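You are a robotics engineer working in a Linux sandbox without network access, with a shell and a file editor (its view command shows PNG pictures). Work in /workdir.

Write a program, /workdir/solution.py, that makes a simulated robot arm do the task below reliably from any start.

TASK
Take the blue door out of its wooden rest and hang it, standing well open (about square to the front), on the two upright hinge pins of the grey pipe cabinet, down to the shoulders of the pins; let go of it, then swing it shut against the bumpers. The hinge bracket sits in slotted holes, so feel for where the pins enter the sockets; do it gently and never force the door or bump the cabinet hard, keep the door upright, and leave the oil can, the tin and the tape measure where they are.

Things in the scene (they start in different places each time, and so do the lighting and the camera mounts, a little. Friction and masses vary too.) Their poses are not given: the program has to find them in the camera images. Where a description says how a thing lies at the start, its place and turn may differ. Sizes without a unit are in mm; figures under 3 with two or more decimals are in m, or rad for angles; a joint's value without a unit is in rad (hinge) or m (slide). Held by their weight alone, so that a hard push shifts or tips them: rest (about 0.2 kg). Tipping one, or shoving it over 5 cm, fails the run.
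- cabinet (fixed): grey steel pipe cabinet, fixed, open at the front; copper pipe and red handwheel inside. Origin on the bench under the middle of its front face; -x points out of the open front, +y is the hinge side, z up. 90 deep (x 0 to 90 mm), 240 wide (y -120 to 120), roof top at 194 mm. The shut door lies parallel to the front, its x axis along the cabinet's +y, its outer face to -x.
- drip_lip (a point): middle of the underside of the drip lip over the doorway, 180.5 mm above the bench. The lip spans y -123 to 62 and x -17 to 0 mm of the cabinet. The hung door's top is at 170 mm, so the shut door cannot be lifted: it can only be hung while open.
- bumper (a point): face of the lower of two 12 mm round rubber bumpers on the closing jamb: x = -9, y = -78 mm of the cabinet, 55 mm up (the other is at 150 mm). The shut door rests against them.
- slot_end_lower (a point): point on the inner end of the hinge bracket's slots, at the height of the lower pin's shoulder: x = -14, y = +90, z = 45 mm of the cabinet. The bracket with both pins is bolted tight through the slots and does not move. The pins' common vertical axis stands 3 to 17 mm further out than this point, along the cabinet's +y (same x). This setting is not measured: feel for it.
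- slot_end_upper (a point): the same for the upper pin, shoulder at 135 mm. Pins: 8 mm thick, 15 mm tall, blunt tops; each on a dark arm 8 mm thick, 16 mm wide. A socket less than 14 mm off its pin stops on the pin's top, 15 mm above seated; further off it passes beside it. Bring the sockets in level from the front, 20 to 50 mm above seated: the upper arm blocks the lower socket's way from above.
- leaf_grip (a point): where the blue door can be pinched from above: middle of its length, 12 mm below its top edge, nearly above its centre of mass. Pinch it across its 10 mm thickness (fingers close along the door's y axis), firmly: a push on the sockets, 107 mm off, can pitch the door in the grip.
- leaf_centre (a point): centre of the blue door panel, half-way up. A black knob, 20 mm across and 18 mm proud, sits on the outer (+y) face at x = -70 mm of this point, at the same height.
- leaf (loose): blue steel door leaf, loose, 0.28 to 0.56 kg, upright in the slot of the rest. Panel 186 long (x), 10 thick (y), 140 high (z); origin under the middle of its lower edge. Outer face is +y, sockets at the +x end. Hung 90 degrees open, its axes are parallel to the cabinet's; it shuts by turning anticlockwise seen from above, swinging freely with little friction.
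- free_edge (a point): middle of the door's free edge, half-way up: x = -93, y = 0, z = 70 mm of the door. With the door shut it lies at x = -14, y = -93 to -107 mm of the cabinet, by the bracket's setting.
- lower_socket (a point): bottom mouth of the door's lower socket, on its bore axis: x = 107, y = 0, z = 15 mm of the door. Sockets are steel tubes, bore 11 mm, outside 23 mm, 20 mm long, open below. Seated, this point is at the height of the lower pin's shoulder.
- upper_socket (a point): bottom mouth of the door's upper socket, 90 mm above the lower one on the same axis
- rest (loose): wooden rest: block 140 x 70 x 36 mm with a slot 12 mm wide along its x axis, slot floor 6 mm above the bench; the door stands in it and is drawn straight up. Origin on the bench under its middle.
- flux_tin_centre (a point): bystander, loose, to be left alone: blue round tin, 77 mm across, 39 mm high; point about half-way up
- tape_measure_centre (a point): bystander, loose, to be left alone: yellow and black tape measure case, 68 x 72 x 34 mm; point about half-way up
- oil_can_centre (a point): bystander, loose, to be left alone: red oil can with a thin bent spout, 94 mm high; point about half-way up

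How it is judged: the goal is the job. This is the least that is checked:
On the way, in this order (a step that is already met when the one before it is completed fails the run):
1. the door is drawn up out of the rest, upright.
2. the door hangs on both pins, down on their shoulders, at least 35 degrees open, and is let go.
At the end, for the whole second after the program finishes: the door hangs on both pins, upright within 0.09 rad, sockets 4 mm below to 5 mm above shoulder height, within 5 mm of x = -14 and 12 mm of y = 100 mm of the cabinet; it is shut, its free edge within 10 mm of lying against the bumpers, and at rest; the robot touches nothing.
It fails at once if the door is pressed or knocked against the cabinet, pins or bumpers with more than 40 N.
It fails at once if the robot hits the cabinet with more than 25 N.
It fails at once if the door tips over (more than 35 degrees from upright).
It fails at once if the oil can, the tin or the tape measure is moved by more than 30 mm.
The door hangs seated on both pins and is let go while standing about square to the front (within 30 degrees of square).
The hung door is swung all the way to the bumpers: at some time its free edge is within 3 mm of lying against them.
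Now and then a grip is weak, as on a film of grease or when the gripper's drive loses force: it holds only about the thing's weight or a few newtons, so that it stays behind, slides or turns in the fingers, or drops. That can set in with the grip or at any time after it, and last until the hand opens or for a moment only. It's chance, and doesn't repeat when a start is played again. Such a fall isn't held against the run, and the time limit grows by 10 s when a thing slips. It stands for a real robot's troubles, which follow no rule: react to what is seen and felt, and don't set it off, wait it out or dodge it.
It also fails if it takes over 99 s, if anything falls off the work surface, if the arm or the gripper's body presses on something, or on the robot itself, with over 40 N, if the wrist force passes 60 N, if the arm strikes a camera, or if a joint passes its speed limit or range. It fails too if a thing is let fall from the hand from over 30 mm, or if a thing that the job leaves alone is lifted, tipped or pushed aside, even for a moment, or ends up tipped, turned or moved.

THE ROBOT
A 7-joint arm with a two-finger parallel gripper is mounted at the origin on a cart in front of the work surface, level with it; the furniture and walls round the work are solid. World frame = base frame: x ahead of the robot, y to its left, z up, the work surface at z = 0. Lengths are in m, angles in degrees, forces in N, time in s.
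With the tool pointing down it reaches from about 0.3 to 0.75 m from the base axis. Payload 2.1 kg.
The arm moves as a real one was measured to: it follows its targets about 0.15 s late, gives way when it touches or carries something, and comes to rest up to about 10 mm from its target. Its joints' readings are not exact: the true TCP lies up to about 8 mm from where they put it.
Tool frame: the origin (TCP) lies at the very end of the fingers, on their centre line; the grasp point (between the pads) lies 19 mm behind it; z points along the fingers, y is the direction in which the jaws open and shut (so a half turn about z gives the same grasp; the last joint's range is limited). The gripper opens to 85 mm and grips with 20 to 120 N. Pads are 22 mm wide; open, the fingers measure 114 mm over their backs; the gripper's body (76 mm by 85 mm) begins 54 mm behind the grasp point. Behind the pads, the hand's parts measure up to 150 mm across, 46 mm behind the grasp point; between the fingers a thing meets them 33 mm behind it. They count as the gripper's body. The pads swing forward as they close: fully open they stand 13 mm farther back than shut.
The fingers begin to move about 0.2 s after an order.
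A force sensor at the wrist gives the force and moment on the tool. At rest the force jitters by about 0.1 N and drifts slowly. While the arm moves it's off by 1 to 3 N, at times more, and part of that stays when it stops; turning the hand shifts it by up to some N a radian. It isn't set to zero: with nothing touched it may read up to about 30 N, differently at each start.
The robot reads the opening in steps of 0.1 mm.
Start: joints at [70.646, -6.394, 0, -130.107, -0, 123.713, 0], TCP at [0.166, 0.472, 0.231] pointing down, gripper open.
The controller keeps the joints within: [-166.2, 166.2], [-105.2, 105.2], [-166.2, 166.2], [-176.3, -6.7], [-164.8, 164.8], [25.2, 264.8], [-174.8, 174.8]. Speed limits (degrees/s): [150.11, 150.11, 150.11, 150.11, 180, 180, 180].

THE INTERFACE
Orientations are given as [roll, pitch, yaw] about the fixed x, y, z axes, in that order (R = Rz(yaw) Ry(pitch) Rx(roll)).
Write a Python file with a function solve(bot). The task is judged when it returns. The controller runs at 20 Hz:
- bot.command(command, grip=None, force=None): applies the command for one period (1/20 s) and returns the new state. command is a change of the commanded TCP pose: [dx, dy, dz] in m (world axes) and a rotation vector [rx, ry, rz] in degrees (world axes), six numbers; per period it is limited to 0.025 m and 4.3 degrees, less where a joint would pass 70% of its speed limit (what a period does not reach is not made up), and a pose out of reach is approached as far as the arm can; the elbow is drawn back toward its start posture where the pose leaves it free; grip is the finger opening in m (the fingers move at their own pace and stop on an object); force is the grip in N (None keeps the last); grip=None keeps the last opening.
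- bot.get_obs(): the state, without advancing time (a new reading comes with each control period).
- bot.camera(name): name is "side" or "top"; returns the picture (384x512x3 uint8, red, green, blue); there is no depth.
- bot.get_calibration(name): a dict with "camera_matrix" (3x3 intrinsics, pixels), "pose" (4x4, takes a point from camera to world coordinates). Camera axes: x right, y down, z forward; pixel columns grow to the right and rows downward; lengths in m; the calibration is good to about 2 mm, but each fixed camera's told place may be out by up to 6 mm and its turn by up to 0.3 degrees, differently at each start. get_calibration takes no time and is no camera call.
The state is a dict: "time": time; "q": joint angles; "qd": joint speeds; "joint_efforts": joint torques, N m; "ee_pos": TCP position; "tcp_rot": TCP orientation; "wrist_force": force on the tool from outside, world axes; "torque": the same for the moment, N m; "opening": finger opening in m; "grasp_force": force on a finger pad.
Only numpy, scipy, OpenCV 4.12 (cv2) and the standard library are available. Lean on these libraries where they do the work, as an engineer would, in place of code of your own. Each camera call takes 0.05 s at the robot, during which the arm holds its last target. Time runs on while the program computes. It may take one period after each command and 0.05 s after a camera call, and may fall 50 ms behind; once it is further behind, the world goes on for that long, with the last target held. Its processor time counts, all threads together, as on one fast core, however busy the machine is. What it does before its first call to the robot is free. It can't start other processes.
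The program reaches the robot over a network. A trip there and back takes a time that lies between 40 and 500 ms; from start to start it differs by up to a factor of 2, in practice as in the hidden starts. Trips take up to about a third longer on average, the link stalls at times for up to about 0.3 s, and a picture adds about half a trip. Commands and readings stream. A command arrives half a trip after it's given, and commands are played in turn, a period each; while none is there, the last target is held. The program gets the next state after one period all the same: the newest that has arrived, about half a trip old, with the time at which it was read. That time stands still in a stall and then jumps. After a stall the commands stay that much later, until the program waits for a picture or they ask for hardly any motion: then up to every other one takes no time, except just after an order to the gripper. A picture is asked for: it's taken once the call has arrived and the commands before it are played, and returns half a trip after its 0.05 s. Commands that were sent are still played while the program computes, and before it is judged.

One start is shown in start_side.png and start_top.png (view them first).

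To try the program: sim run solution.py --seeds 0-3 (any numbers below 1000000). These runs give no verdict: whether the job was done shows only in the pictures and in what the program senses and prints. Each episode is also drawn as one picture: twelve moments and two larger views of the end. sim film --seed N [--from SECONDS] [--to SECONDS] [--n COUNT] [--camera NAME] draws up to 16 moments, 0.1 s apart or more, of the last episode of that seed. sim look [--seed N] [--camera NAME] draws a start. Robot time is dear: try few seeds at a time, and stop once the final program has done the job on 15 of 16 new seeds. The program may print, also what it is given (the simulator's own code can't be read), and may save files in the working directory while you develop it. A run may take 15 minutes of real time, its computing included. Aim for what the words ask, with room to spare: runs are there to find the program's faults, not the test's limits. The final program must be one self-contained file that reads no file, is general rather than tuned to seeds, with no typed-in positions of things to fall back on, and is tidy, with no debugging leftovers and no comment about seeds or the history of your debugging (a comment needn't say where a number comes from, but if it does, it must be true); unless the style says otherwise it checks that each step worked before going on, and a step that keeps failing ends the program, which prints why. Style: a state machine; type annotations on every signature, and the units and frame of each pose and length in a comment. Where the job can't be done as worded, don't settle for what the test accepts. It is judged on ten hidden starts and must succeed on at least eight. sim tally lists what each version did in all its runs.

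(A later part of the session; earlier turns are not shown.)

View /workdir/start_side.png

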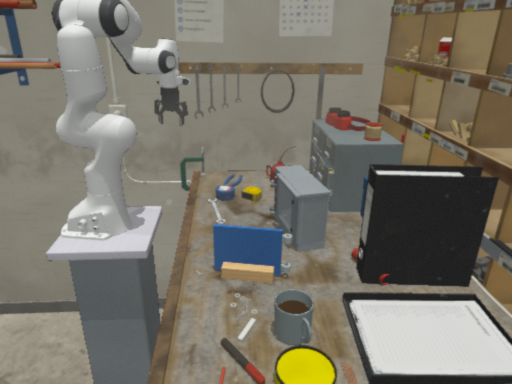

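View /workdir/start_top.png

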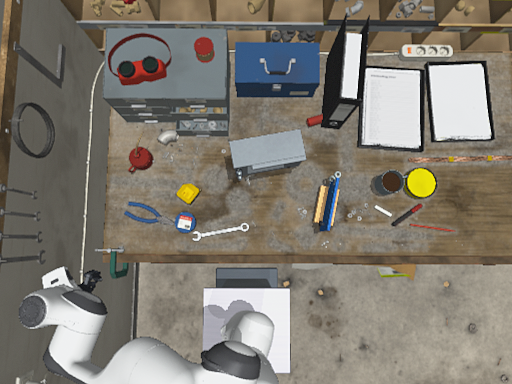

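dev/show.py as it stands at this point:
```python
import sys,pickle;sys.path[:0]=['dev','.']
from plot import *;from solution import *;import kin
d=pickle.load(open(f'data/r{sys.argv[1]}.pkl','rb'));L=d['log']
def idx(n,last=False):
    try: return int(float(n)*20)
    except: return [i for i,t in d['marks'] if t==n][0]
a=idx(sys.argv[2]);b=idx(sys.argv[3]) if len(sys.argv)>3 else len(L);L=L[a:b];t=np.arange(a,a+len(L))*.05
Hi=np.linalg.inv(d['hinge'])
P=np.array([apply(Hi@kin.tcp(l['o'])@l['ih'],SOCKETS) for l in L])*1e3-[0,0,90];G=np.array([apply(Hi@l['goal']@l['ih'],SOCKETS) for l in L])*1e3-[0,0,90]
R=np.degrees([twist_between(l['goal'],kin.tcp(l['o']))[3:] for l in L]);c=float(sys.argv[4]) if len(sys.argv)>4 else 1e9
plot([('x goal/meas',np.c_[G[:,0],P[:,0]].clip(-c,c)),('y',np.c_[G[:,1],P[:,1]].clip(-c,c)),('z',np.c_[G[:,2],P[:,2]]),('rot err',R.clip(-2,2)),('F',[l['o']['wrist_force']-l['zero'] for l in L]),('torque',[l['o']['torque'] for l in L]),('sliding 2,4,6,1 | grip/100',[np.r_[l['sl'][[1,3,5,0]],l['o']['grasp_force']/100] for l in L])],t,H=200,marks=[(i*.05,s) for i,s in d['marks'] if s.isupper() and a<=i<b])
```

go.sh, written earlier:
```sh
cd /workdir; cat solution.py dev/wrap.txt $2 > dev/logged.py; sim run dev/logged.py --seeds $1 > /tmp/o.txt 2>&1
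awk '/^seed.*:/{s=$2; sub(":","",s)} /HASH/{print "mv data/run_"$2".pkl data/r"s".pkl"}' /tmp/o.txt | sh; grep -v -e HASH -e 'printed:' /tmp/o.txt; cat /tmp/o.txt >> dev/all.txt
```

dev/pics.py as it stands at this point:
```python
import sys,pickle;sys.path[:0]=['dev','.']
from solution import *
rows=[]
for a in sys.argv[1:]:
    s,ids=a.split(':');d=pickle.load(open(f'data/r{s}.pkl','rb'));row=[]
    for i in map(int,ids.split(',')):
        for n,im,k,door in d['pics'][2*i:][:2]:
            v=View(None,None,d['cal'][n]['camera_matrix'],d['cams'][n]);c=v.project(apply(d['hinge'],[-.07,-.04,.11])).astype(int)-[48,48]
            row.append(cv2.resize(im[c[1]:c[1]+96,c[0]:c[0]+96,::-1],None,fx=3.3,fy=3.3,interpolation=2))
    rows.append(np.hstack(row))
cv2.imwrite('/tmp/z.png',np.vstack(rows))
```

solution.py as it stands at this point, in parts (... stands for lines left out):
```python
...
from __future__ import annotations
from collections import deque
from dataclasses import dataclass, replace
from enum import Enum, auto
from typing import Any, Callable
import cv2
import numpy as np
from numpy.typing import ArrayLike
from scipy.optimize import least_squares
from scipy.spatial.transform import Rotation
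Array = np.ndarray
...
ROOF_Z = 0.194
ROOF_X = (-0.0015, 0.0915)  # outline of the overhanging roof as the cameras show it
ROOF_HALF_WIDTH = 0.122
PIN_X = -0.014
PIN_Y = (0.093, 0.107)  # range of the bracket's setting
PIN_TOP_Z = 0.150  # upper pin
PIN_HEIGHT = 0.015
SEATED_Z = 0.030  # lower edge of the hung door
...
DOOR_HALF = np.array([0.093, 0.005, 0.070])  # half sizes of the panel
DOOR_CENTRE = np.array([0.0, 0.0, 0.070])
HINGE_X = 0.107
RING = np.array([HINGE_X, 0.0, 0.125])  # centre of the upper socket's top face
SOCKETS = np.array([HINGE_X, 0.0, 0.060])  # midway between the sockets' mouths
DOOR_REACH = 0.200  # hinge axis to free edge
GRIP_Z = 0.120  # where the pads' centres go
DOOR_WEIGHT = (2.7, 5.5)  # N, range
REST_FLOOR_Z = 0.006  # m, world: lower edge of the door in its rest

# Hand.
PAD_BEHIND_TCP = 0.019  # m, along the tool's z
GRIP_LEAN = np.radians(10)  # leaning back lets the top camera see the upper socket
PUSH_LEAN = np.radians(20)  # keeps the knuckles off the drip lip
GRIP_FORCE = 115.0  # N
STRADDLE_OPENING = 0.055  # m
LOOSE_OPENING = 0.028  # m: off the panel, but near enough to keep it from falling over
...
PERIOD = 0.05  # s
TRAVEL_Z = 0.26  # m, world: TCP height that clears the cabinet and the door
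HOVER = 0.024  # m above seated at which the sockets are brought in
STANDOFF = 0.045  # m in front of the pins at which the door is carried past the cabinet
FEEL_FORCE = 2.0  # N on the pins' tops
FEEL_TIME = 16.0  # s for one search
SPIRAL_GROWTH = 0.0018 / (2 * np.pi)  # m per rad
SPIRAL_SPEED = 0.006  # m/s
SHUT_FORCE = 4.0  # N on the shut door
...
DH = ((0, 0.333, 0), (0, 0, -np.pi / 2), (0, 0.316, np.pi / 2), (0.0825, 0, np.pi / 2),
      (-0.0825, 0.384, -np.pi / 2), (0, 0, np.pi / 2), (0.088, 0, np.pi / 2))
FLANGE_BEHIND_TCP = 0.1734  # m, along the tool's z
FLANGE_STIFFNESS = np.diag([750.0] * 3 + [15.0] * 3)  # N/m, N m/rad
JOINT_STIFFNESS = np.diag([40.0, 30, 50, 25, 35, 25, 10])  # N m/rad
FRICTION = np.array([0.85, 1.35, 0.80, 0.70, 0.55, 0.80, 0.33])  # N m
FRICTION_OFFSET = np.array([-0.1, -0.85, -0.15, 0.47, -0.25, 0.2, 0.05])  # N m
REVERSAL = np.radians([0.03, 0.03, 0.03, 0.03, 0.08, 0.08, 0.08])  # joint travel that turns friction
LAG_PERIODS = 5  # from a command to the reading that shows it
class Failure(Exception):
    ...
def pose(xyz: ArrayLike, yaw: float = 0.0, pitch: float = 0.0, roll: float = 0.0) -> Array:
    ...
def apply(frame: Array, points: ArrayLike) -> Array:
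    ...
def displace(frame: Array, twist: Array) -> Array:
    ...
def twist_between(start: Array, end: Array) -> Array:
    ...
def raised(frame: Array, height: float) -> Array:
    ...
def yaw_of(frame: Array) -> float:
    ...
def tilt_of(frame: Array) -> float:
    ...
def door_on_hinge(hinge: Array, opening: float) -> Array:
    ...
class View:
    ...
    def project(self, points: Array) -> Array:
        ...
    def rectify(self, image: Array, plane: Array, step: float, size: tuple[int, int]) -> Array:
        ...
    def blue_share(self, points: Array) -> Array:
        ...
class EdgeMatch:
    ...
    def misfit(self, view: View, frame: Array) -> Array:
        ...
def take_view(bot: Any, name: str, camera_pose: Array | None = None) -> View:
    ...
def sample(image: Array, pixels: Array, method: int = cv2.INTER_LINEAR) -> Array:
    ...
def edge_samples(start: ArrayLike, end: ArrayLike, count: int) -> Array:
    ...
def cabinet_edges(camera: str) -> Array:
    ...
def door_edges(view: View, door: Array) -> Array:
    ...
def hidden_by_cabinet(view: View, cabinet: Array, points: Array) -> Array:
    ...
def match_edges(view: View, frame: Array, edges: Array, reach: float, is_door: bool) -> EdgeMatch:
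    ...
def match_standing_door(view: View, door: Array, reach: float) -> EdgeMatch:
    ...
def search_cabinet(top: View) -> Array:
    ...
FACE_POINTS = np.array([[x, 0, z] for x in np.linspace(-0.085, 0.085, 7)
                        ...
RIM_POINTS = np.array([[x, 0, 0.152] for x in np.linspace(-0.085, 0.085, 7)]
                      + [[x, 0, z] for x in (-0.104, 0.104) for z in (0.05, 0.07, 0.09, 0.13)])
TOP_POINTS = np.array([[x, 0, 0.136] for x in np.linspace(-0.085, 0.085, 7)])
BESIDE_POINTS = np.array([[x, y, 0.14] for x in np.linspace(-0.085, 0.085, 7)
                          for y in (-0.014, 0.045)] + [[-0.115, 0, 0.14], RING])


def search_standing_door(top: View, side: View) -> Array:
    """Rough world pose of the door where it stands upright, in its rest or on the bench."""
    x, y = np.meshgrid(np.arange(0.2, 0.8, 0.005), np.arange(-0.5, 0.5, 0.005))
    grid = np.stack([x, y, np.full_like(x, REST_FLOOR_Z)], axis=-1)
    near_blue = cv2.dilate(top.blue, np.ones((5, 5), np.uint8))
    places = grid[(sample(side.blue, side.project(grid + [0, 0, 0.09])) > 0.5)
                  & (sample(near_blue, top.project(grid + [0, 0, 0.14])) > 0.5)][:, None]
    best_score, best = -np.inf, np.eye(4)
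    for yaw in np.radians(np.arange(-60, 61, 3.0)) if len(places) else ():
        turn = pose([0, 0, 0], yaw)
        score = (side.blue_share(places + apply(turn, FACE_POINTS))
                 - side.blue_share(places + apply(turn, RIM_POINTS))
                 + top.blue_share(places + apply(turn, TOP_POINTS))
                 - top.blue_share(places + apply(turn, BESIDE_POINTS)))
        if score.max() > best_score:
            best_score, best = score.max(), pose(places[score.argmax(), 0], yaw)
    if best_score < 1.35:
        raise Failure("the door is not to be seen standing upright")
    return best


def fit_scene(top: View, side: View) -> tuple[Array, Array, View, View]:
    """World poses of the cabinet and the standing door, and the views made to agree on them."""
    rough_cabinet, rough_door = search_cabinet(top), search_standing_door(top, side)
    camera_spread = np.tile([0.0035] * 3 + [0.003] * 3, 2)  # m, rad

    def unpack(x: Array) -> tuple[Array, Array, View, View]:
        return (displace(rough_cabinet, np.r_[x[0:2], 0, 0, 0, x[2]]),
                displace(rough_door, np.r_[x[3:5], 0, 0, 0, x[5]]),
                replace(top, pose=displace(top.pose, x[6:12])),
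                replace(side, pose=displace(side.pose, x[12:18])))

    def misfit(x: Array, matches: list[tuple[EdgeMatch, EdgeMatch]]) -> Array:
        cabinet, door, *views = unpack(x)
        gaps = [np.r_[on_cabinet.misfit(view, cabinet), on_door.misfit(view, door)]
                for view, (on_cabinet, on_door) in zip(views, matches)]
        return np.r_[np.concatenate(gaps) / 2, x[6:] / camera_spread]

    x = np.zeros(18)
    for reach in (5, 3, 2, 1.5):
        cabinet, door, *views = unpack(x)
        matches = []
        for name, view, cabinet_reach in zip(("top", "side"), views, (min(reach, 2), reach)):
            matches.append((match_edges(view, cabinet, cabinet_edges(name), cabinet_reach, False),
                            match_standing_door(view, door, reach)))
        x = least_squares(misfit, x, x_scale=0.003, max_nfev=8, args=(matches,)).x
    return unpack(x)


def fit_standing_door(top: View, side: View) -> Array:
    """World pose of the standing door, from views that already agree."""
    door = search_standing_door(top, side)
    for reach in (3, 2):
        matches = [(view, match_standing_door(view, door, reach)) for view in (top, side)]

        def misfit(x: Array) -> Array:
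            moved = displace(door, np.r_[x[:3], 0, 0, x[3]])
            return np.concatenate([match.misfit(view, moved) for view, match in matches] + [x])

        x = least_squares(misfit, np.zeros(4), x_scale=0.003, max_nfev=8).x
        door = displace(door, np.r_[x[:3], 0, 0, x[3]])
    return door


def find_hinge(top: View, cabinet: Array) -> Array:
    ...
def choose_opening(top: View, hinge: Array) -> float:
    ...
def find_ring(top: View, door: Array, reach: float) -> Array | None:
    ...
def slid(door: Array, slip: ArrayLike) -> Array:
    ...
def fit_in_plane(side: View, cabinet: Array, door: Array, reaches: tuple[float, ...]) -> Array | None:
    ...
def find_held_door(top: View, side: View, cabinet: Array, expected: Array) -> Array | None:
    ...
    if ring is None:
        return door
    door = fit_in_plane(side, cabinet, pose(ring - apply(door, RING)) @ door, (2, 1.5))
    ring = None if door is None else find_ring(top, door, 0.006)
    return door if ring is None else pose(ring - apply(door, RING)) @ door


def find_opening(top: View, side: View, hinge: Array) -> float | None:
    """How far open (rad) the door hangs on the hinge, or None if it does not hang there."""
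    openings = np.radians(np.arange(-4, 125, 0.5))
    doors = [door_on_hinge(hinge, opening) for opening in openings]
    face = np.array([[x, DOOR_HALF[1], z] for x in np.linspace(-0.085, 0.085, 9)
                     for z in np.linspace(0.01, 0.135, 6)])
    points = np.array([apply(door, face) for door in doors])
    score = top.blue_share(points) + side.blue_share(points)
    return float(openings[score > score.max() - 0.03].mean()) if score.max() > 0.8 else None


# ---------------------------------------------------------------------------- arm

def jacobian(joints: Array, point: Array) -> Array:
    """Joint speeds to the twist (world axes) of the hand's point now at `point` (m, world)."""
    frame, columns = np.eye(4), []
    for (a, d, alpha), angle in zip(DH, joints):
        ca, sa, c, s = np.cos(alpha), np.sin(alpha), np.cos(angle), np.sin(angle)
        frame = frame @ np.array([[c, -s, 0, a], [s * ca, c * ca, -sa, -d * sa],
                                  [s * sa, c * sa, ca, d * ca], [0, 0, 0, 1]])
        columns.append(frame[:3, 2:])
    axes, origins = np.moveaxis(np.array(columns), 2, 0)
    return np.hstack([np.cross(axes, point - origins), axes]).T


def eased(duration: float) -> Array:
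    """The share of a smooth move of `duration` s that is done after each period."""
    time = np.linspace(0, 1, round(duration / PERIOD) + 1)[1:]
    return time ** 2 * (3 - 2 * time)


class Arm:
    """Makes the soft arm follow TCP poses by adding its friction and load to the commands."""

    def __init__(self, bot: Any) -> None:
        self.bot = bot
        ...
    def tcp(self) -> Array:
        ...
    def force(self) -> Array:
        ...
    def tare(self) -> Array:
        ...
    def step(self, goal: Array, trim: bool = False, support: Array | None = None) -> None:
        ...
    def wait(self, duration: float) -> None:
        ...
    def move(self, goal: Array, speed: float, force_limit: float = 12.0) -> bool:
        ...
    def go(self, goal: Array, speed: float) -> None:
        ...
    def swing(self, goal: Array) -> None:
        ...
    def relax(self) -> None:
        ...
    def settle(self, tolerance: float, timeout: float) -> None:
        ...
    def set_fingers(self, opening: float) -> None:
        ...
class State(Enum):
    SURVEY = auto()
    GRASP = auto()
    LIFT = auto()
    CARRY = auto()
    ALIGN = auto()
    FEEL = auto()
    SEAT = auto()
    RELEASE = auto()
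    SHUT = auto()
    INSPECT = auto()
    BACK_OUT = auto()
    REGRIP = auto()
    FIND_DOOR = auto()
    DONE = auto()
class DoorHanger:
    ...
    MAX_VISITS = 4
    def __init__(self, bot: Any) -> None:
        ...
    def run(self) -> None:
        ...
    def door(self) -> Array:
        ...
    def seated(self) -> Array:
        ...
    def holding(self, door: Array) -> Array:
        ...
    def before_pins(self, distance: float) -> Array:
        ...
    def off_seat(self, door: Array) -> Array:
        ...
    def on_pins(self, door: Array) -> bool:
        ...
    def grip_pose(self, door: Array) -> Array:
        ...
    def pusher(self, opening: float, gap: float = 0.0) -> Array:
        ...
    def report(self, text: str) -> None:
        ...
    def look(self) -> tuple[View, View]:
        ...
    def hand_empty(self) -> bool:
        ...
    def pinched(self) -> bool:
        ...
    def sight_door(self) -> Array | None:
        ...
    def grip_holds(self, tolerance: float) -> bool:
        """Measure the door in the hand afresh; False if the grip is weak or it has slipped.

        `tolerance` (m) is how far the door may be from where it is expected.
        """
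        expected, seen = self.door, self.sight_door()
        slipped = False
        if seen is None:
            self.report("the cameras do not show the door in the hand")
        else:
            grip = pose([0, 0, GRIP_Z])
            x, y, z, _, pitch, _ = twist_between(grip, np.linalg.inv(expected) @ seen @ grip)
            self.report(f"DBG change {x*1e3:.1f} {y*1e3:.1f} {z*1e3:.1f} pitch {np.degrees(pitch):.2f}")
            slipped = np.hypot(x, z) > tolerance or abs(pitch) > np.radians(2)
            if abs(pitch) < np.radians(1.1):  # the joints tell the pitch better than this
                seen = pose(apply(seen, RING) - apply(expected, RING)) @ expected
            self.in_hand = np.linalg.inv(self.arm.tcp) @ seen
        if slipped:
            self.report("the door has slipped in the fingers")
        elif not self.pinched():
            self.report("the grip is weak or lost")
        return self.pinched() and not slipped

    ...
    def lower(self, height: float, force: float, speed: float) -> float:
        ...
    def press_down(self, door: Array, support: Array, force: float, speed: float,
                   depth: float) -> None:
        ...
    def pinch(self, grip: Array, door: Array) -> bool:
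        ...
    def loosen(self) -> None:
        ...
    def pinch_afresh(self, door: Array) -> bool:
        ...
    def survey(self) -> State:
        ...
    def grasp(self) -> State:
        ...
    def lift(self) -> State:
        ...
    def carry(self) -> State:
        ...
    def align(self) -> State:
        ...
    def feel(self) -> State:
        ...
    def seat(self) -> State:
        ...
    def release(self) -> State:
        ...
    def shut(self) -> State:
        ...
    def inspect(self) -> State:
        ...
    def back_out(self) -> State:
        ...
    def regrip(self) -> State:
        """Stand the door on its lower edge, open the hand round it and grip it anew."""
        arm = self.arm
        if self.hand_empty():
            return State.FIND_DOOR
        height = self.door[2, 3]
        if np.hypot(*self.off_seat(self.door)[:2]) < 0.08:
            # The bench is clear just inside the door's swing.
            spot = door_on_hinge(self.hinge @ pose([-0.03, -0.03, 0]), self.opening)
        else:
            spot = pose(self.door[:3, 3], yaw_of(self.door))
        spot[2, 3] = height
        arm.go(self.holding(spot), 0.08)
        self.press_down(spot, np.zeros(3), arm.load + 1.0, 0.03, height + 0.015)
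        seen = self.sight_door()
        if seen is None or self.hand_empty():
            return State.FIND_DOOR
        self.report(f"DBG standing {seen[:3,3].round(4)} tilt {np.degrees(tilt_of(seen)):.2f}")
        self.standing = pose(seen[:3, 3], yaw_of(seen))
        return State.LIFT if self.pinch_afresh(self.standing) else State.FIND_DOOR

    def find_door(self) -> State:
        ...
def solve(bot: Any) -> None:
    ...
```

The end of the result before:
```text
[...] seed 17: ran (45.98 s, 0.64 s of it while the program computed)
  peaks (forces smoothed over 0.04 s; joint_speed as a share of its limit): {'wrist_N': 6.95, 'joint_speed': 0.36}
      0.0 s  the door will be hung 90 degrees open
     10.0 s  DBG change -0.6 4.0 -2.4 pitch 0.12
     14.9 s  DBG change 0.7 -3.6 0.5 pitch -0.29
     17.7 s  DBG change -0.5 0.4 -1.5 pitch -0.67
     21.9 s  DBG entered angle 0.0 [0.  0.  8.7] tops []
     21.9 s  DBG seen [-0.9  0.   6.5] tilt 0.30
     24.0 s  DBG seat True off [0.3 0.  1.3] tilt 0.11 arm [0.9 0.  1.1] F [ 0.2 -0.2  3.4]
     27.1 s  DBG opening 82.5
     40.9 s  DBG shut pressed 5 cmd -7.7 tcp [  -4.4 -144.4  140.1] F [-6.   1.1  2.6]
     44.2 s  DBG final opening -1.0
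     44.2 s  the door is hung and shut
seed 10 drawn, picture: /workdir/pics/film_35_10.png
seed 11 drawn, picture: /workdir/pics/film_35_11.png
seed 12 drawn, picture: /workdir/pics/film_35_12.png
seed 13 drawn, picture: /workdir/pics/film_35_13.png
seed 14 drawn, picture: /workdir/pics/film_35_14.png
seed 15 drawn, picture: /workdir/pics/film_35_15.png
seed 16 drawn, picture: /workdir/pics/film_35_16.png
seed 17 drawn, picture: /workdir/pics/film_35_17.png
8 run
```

```bash
cd /workdir; python3 dev/pics.py 12:2,3,4 15:2,3,4 17:2,3,4; python3 dev/show.py 12 LIFT ALIGN
```

View /tmp/z.png

View /tmp/p.png

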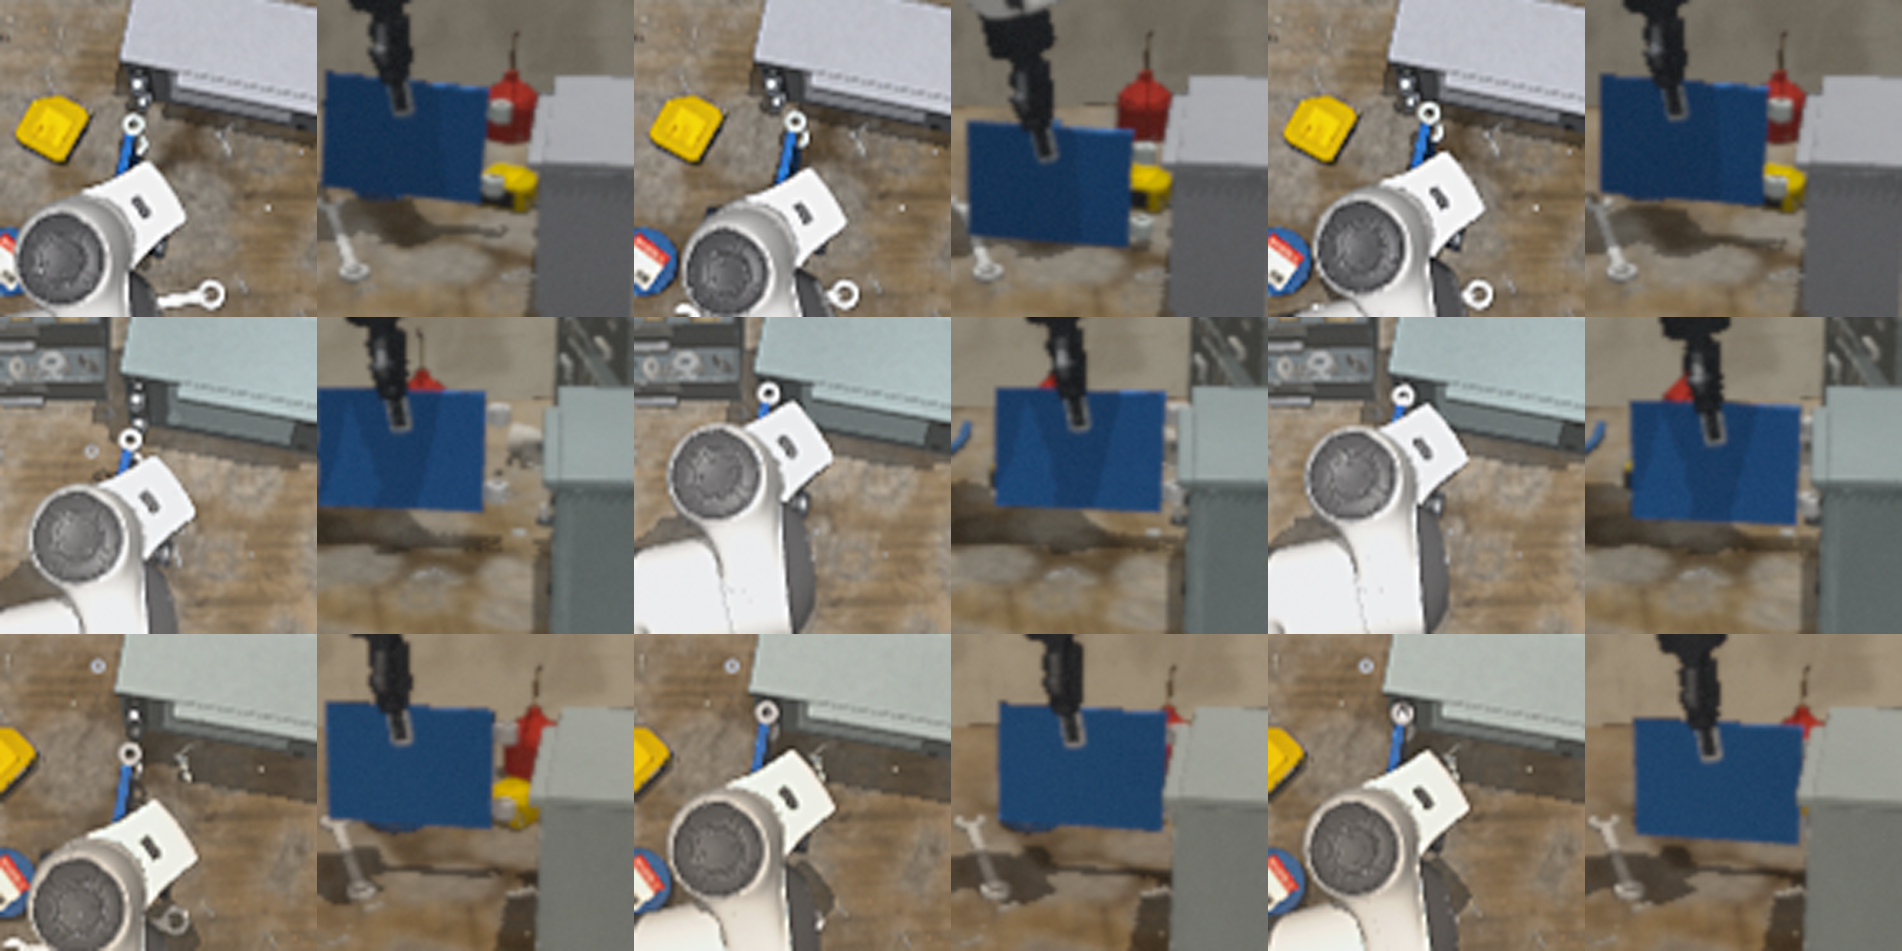

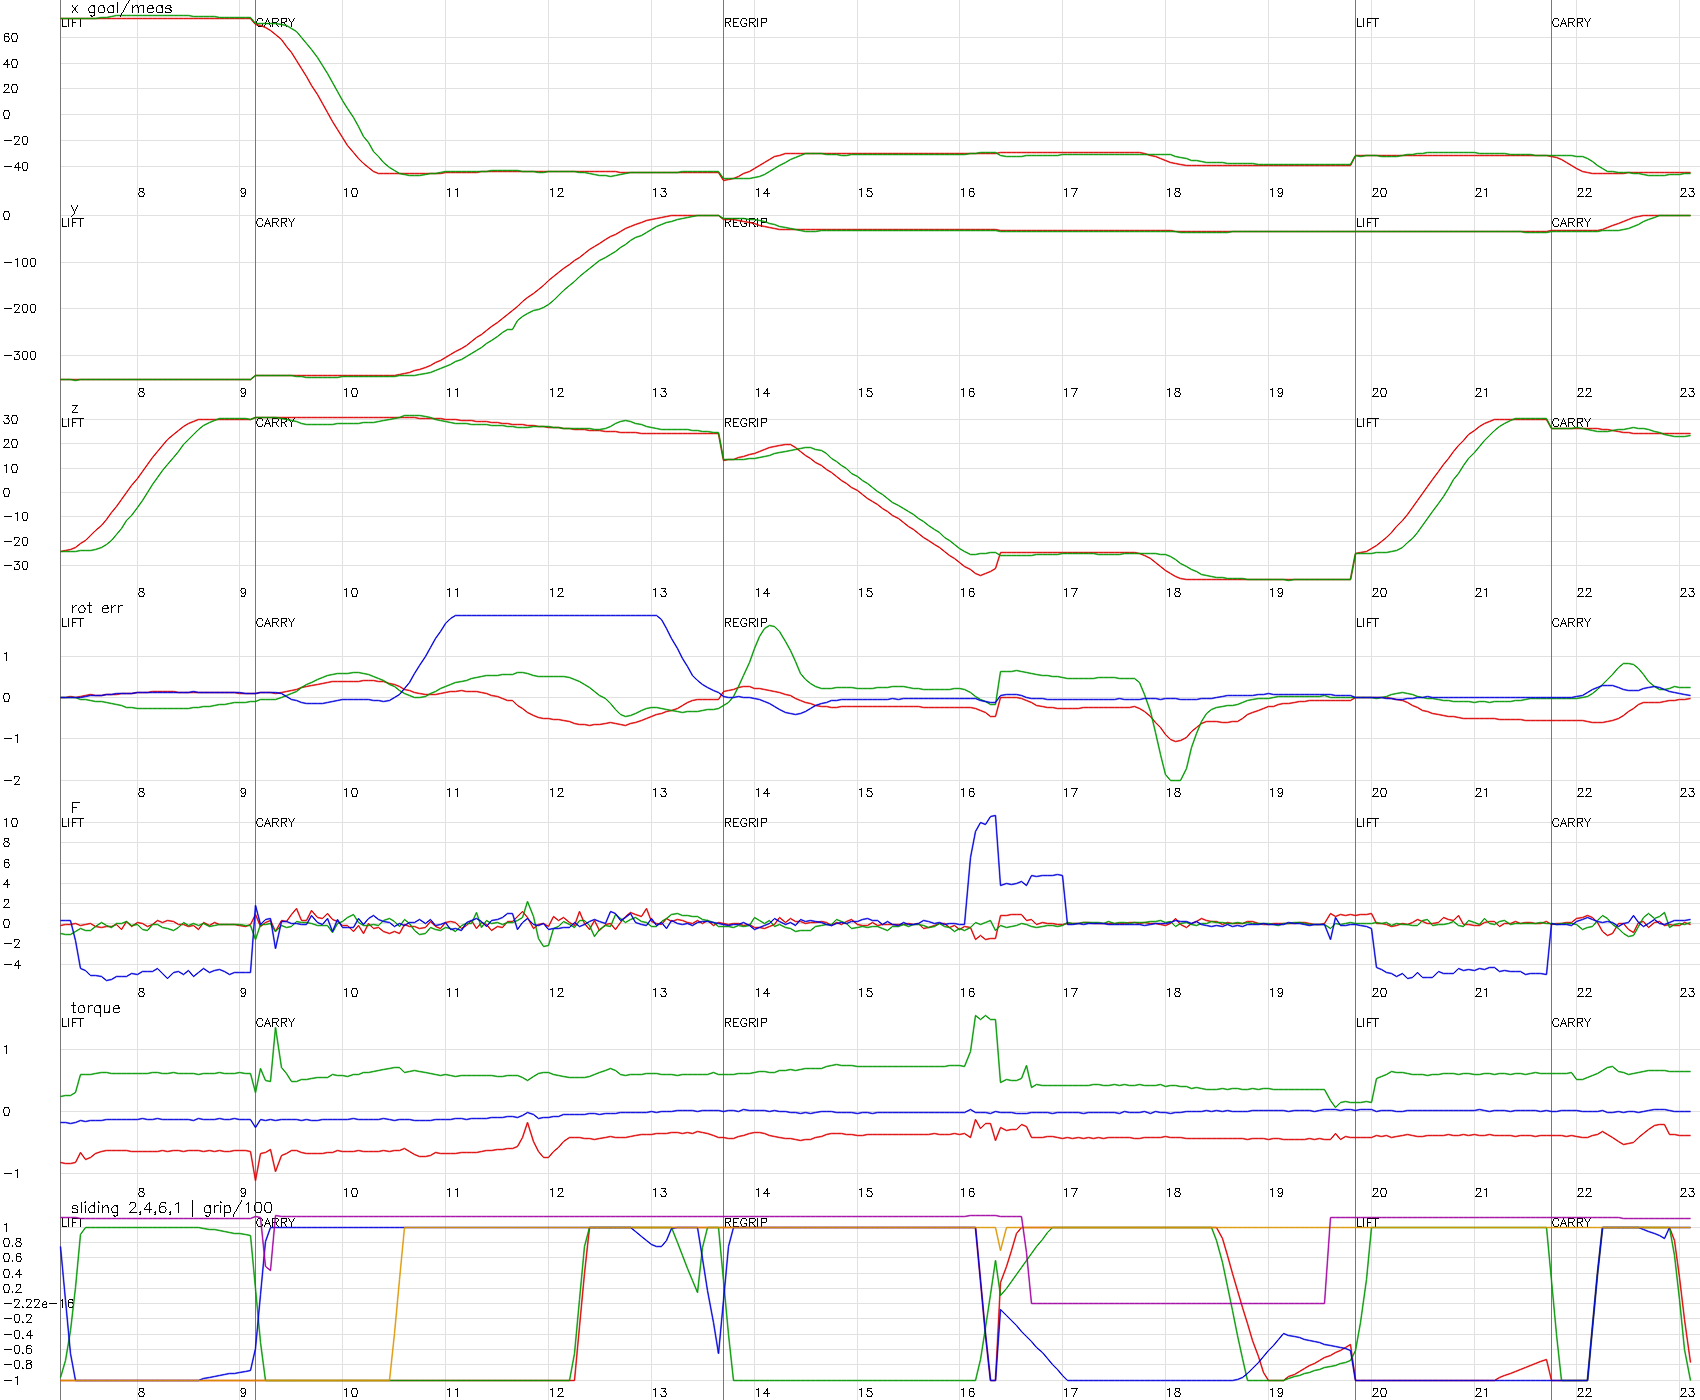

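```bash
cd /workdir; python3 - <<'E'
s=open('solution.py').read()
a=s.index('def find_opening(');b=s.index('# ---------------------------------------------------------------------------- arm')
s=s[:a]+'''def find_opening(top: View, side: View, hinge: Array) -> float | None:
    """How far open (rad) the door hangs on the hinge, or None if it does not hang there."""
    sag = pose(SOCKETS, pitch=-HINGE_SAG) @ pose(-SOCKETS)

    def hanging(opening: float) -> Array:
        return door_on_hinge(hinge, opening) @ sag

    openings = np.radians(np.arange(-4, 125, 1.0))
    face = np.array([[x, DOOR_HALF[1], z] for x in np.linspace(-0.085, 0.085, 9)
                     for z in np.linspace(0.006, 0.135, 6)])
    points = np.array([apply(hanging(opening), face) for opening in openings])
    score = top.blue_share(points) + side.blue_share(points)
    if score.max() < 0.8:
        return None
    opening = float(openings[score > score.max() - 0.03].mean())
    for reach in (3, 2):
        matches = []
        for view in (top, side):
            outline = door_edges(view, hanging(opening))
            if opening < np.radians(15):  # the lip hides the top edge
                outline = outline[outline[:, 0, 2] < 0.11]
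            matches.append((view, match_edges(view, hanging(opening), outline, reach, True)))
        if sum(len(match.points) for _, match in matches) < 20:
            return None
        opening = least_squares(
            lambda x: np.concatenate([match.misfit(view, hanging(x[0])) for view, match in matches]),
            [opening], x_scale=0.01, max_nfev=8).x[0]
    return float(opening)


'''+s[b:]
s=s.replace("DOOR_WEIGHT =","HINGE_SAG = 0.003 / 0.090  # rad: the free door takes up the sockets' play\nDOOR_WEIGHT =")
s=s.replace('''def search_standing_door(top: View, side: View) -> Array:
    """Rough world pose of the door where it stands upright, in its rest or on the bench."""
    x, y = np.meshgrid(np.arange(0.2, 0.8, 0.005), np.arange(-0.5, 0.5, 0.005))
    grid = np.stack([x, y, np.full_like(x, REST_FLOOR_Z)], axis=-1)
''','''def search_standing_door(top: View, side: View, floors: tuple[float, ...]) -> Array:
    """Rough world pose of the door where it stands upright at one of the heights `floors` (m)."""
    x, y = np.meshgrid(np.arange(0.2, 0.8, 0.005), np.arange(-0.5, 0.5, 0.005))
    grid = np.vstack([np.stack([x, y, np.full_like(x, z)], axis=-1) for z in floors])
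''')
s=s.replace('''    rough_cabinet, rough_door = search_cabinet(top), search_standing_door(top, side)
''','''    rough_cabinet = search_cabinet(top)
    rough_door = search_standing_door(top, side, (REST_FLOOR_Z,))
''').replace("door = search_standing_door(top, side)\n","door = search_standing_door(top, side, (REST_FLOOR_Z, REST_TOP_Z))\n")
s=s.replace("lower edge of the door in its rest\n","lower edge of the door in its rest\nREST_TOP_Z = 0.036  # m, world\n")
s=s.replace('''            spot = pose(self.door[:3, 3], yaw_of(self.door))
''','''            spot = pose(self.door[:3, 3], yaw_of(self.door))
            if self.standing[2, 3] < REST_TOP_Z / 2 and height > REST_TOP_Z + 0.004:
                # Out of the tight slot: the rest's flat top beside it is the surer footing.
                spot = spot @ pose([0, -0.02, 0])
''')
s=s.replace('''        self.standing = pose(seen[:3, 3], yaw_of(seen))
''','''        level = tilt_of(seen) < PITCH_NOISE
        self.standing = pose(seen[:3, 3], yaw_of(seen)) if level else seen
''').replace("if abs(pitch) < np.radians(1.1):  # the joints tell the pitch better than this","if abs(pitch) < PITCH_NOISE:")
s=s.replace("# Motion.\n","PITCH_NOISE = np.radians(1.1)  # a smaller pitch of the door is not taken from a picture\n\n# Motion.\n")
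open('solution.py','w').write(s)
E
cat > dev/t2.py <<'E'
import sys,pickle;sys.path[:0]=['dev','.']
from solution import *
class B:
    def __init__(s,d,i): s.d=d;s.i=i
    def camera(s,n): return s.d['pics'][2*s.i+(n=='side')][1]
    def get_calibration(s,n): return s.d['cal'][n]
def views(d,i): return [take_view(B(d,i),n,d['cams'][n]) for n in('top','side')]
f=lambda o:'None' if o is None else '%.1f'%np.degrees(o)
if __name__=='__main__':
  for s in range(18):
    d=pickle.load(open(f'data/r{s}.pkl','rb'));n=len(d['pics'])//2
    print(s,'open',f(find_opening(*views(d,n-2),d['hinge'])),'shut',f(find_opening(*views(d,n-1),d['hinge'])),'shut, hinge turned 3deg',f(find_opening(*views(d,n-1),d['hinge']@pose([0,0,0],np.radians(3)))),'start',f(find_opening(*views(d,0),d['hinge'])),
      'refind',np.round(twist_between(d['standing'],fit_standing_door(*views(d,0)))*1e3,1))
E
python3 dev/t2.py
```

```text
0 open 70.4 shut 0.1 shut, hinge turned 3deg 3.1 start None refind [-0.  -0.   0.1  0.   0.  -0.5]
1 open 90.9 shut 0.1 shut, hinge turned 3deg 3.1 start None refind [-0.   0.1 -0.4  0.   0.   0.1]
2 open 101.1 shut 0.2 shut, hinge turned 3deg 3.2 start None refind [-0.   0.2 -0.4  0.   0.  -1.7]
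3 open 93.1 shut -0.0 shut, hinge turned 3deg 3.0 start None refind [ 0.1 -0.4  0.8  0.   0.   3. ]
4 open 93.2 shut 0.1 shut, hinge turned 3deg 3.1 start None refind [-0.   0.  -0.1  0.   0.  -1.1]
5 open 99.5 shut 0.1 shut, hinge turned 3deg 3.1 start None refind [-0.   0.  -0.1  0.   0.  -0.4]
6 open 100.8 shut -0.2 shut, hinge turned 3deg 2.8 start None refind [-0.  -0.1  0.2  0.   0.   0. ]
7 open 93.2 shut 1.1 shut, hinge turned 3deg 4.1 start None refind [ 0.  -0.1  0.2  0.   0.  -0.1]
8 open 91.4 shut -0.8 shut, hinge turned 3deg 2.2 start None refind [-0.   0.  -0.   0.   0.  -0.5]
9 open 93.3 shut 1.3 shut, hinge turned 3deg 4.3 start None refind [-0.   0.1 -0.2  0.   0.  -0.2]
10 open 92.6 shut 0.2 shut, hinge turned 3deg 3.2 start None refind [-0.  -0.   0.1  0.   0.  -0.4]
11 open 90.6 shut 0.4 shut, hinge turned 3deg 3.4 start None refind [-0.   0.  -0.   0.   0.  -1.1]
12 open 91.3 shut -0.1 shut, hinge turned 3deg 2.9 start None refind [  47.3 -373.5    0.7    0.     0.   380.2]
13 open 91.3 shut 0.2 shut, hinge turned 3deg 3.2 start None refind [ 0.  -0.1  0.2  0.   0.   0. ]
14 open 91.4 shut 0.1 shut, hinge turned 3deg 3.1 start None refind [-0.   0.1 -0.2  0.   0.   0.3]
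15 open 92.2 shut 0.4 shut, hinge turned 3deg 3.4 start None refind [0.1 0.  0.1 0.  0.  0.8]
16 open 91.3 shut -0.0 shut, hinge turned 3deg 3.0 start None refind [ 0.  -0.1  0.1  0.   0.  -0.1]
17 open 90.2 shut 0.2 shut, hinge turned 3deg 3.2 start None refind [-0.  -0.1  0.1  0.   0.  -0.8]
```

```bash
cd /workdir; cat > dev/inj_A.txt <<'E'

# door stays behind on the first lift; first push stops short
_lift=DoorHanger.lift;_n=[0,0]
def lift(self):
    _n[0]+=1
    if _n[0]==1:
        print('INJECT stay behind');a=self.arm;a.set_fingers(.016);go=a.go
        def g(goal,s): go(goal,s);a.go=go;a.set_fingers(0)
        a.go=g
    return _lift(self)
DoorHanger.lift=lift
_shut=DoorHanger.shut;_p=DoorHanger.pusher
def shut(self):
    _n[1]+=1
    DoorHanger.pusher=(lambda s,o,gap=0.:_p(s,max(o,.2),gap)) if _n[1]==1 else _p
    return _shut(self)
DoorHanger.shut=shut
E
cat > dev/inj_B.txt <<'E'

# reported slip right after the first lift, and first search far off the pins
_gh=DoorHanger.grip_holds;_n=[0,0]
def gh(self,t):
    _n[0]+=1;r=_gh(self,t)
    if _n[0]==1: print('INJECT slip');return False
    return r
DoorHanger.grip_holds=gh
_feel=DoorHanger.feel
def feel(self):
    _n[1]+=1;h=self.hinge
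    if _n[1]==1:
        print('INJECT 10 mm off');self.hinge=h@pose([-.003,-.0095,0]);self.arm.go(self.holding(self.before_pins(0)),.02)
    r=_feel(self);self.hinge=h;return r
DoorHanger.feel=feel
E
cat > dev/inj_C.txt <<'E'

# least grip force while searching 2.5 mm off the pins
_feel=DoorHanger.feel;_n=[0]
def feel(self):
    global GRIP_FORCE
    _n[0]+=1;h=self.hinge
    if _n[0]==1:
        print('INJECT 20 N grip');GRIP_FORCE=20.;self.hinge=h@pose([-.002,-.003,0]);self.arm.go(self.holding(self.before_pins(0)),.02)
    r=_feel(self);self.hinge=h;return r
DoorHanger.feel=feel
_lo=DoorHanger.loosen
def lo(self):
    global GRIP_FORCE
    _lo(self);GRIP_FORCE=115.
DoorHanger.loosen=lo
E
sh dev/go.sh 18 dev/inj_A.txt; sh dev/go.sh 19 dev/inj_B.txt; sh dev/go.sh 20 dev/inj_C.txt
```

```text
seed 18: ran (90.72 s, 0.81 s of it while the program computed)
  peaks (forces smoothed over 0.04 s; joint_speed as a share of its limit): {'wrist_N': 8.16, 'joint_speed': 0.36}
      0.0 s  SURVEY
      0.0 s  the door will be hung 90 degrees open
      0.0 s  GRASP
      8.4 s  LIFT
    INJECT stay behind
     11.8 s  DBG change -2.3 8.8 -60.6 pitch 0.35
     11.8 s  the door has slipped in the fingers
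     11.8 s  REGRIP
     11.8 s  FIND_DOOR
     17.4 s  GRASP
     25.0 s  LIFT
     26.9 s  DBG change -1.9 9.6 -61.0 pitch 0.48
     26.9 s  the door has slipped in the fingers
     26.9 s  REGRIP
     26.9 s  FIND_DOOR
     32.3 s  GRASP
     39.8 s  LIFT
     41.7 s  DBG change 1.3 9.6 -1.1 pitch -0.62
     41.7 s  CARRY
     46.4 s  DBG change 1.2 -4.0 3.2 pitch -0.60
     46.4 s  ALIGN
     49.1 s  DBG change -0.7 0.4 -2.0 pitch -0.32
     50.4 s  FEEL
     53.0 s  DBG entered angle 0.0 [ 0.1 -0.   8.9] tops []
     53.0 s  DBG seen [ 0.9 -0.4  7.5] tilt 0.30
     53.0 s  SEAT
     55.1 s  DBG seat True off [ 1.9 -0.4  2.9] tilt 0.63 arm [ 0.8 -0.   2. ] F [-0.2  0.1  3.4]
     55.1 s  RELEASE
     58.2 s  DBG opening 91.3
     58.2 s  SHUT
     74.0 s  DBG shut pressed 0 cmd -14.2 tcp [ -43.8 -136.7  139.7] F [-0.   0.1  0.1]
     74.0 s  the bumpers were not felt where they should be
     76.9 s  INSPECT
     77.4 s  DBG final opening 15.6
     77.4 s  the door is still 16 degrees open
     77.4 s  SHUT
     85.4 s  DBG shut pressed 5 cmd -5.7 tcp [  -8.8 -144.6  140.2] F [-5.6 -0.5  2.6]
     88.3 s  INSPECT
     88.8 s  DBG final opening 0.4
     88.8 s  the door is hung and shut
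seed 18 drawn, picture: /workdir/pics/film_36_18.png
1 run
seed 19: ran (97.32 s, 0.68 s of it while the program computed)
  peaks (forces smoothed over 0.04 s; joint_speed as a share of its limit): {'wrist_N': 9.06, 'joint_speed': 0.38}
      0.0 s  SURVEY
      0.0 s  the door will be hung 90 degrees open
      0.0 s  GRASP
      7.8 s  LIFT
      9.7 s  DBG change 0.6 10.0 -1.3 pitch -0.47
    INJECT slip
      9.7 s  REGRIP
     12.0 s  DBG standing [ 0.5593 -0.2661  0.0358] tilt 0.35
     15.4 s  LIFT
     16.7 s  DBG change -0.2 2.0 0.2 pitch -0.13
     16.7 s  CARRY
     21.6 s  DBG change -0.8 -4.4 2.5 pitch -0.02
     21.6 s  ALIGN
     24.3 s  DBG change -0.3 0.4 -0.7 pitch 0.21
     25.6 s  FEEL
    INJECT 10 mm off
     41.7 s  DBG entered angle 22.8 [-4.4 -4.7  8.6] tops [16.4 16.2 16.2 16.2 16.1 16.1 16.1 16.1 16.2 16.1 16.1 16.1 16.1 16.1
     16.1 16.  16.1 16.1 16.2 16.2 16.1 16.1 16.1 16.2 16.1 16. ]
     41.7 s  DBG seen [-4.8 -5.1  8.1] tilt 0.25
     41.7 s  SEAT
     43.8 s  DBG seat True off [ -6.8 -14.7   1.9] tilt 0.52 arm [ -6.7 -14.3   0.8] F [0.1 0.1 3.4]
     43.8 s  the door is not on the pins
     43.8 s  BACK_OUT
     47.3 s  REGRIP
     49.9 s  DBG standing [0.4353 0.0536 0.0061] tilt 0.47
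     53.0 s  LIFT
     54.9 s  DBG change 0.9 0.8 -1.4 pitch 2.04
     54.9 s  the door has slipped in the fingers
     54.9 s  REGRIP
     58.0 s  DBG standing [0.4351 0.0525 0.0061] tilt 0.82
     61.2 s  LIFT
     63.1 s  DBG change 1.8 0.8 -1.7 pitch 1.82
     63.1 s  CARRY
     65.0 s  DBG change 0.9 -1.2 -0.8 pitch 0.36
     65.0 s  ALIGN
     67.9 s  DBG change -0.5 0.8 1.8 pitch 0.07
     70.5 s  FEEL
     73.1 s  DBG entered angle 0.0 [-0.   0.   8.9] tops []
     73.1 s  DBG seen [-0.2 -0.4  6. ] tilt 0.09
     73.1 s  SEAT
     75.5 s  DBG seat True off [ 1.3 -0.1  2.3] tilt 0.47 arm [1.2 0.3 1.9] F [0.1 0.2 3.4]
     75.5 s  RELEASE
     78.5 s  DBG opening 90.7
     78.5 s  SHUT
     92.2 s  DBG shut pressed 5 cmd -5.1 tcp [ -11.3 -144.1  140.2] F [-6.2 -0.5  2.6]
     95.0 s  INSPECT
     95.6 s  DBG final opening 0.2
     95.6 s  the door is hung and shut
seed 19 drawn, picture: /workdir/pics/film_37_19.png
1 run
seed 20: ran (51.83 s, 0.53 s of it while the program computed)
  peaks (forces smoothed over 0.04 s; joint_speed as a share of its limit): {'wrist_N': 6.33, 'joint_speed': 0.36}
      0.0 s  SURVEY
      0.0 s  the door will be hung 90 degrees open
      0.0 s  GRASP
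      8.0 s  LIFT
      9.9 s  DBG change 0.6 -0.8 0.7 pitch -0.44
      9.9 s  CARRY
     14.7 s  DBG change -1.7 -3.6 -3.0 pitch 0.62
     14.7 s  ALIGN
     17.4 s  DBG change 0.2 0.4 0.7 pitch 0.40
     18.8 s  FEEL
    INJECT 20 N grip
     27.5 s  DBG entered angle 14.5 [2.3 3.7 8.8] tops [12.8 12.6 12.5 12.6 12.6 12.5 12.5 12.6 12.5 12.6  9.6]
     27.5 s  DBG seen [1.8 3.3 6.7] tilt 0.17
     27.5 s  SEAT
     30.0 s  DBG seat True off [-0.3  0.5 -1.3] tilt 0.05 arm [ 0.9  1.3 -2.8] F [0.4 0.2 3.3]
     30.0 s  RELEASE
     33.1 s  DBG opening 89.1
     33.1 s  SHUT
     46.8 s  DBG shut pressed 5 cmd -5.6 tcp [  -8.7 -144.1  140.2] F [-6.1 -0.4  2.3]
     49.6 s  INSPECT
     50.1 s  DBG final opening -0.0
     50.1 s  the door is hung and shut
seed 20 drawn, picture: /workdir/pics/film_38_20.png
1 run
```

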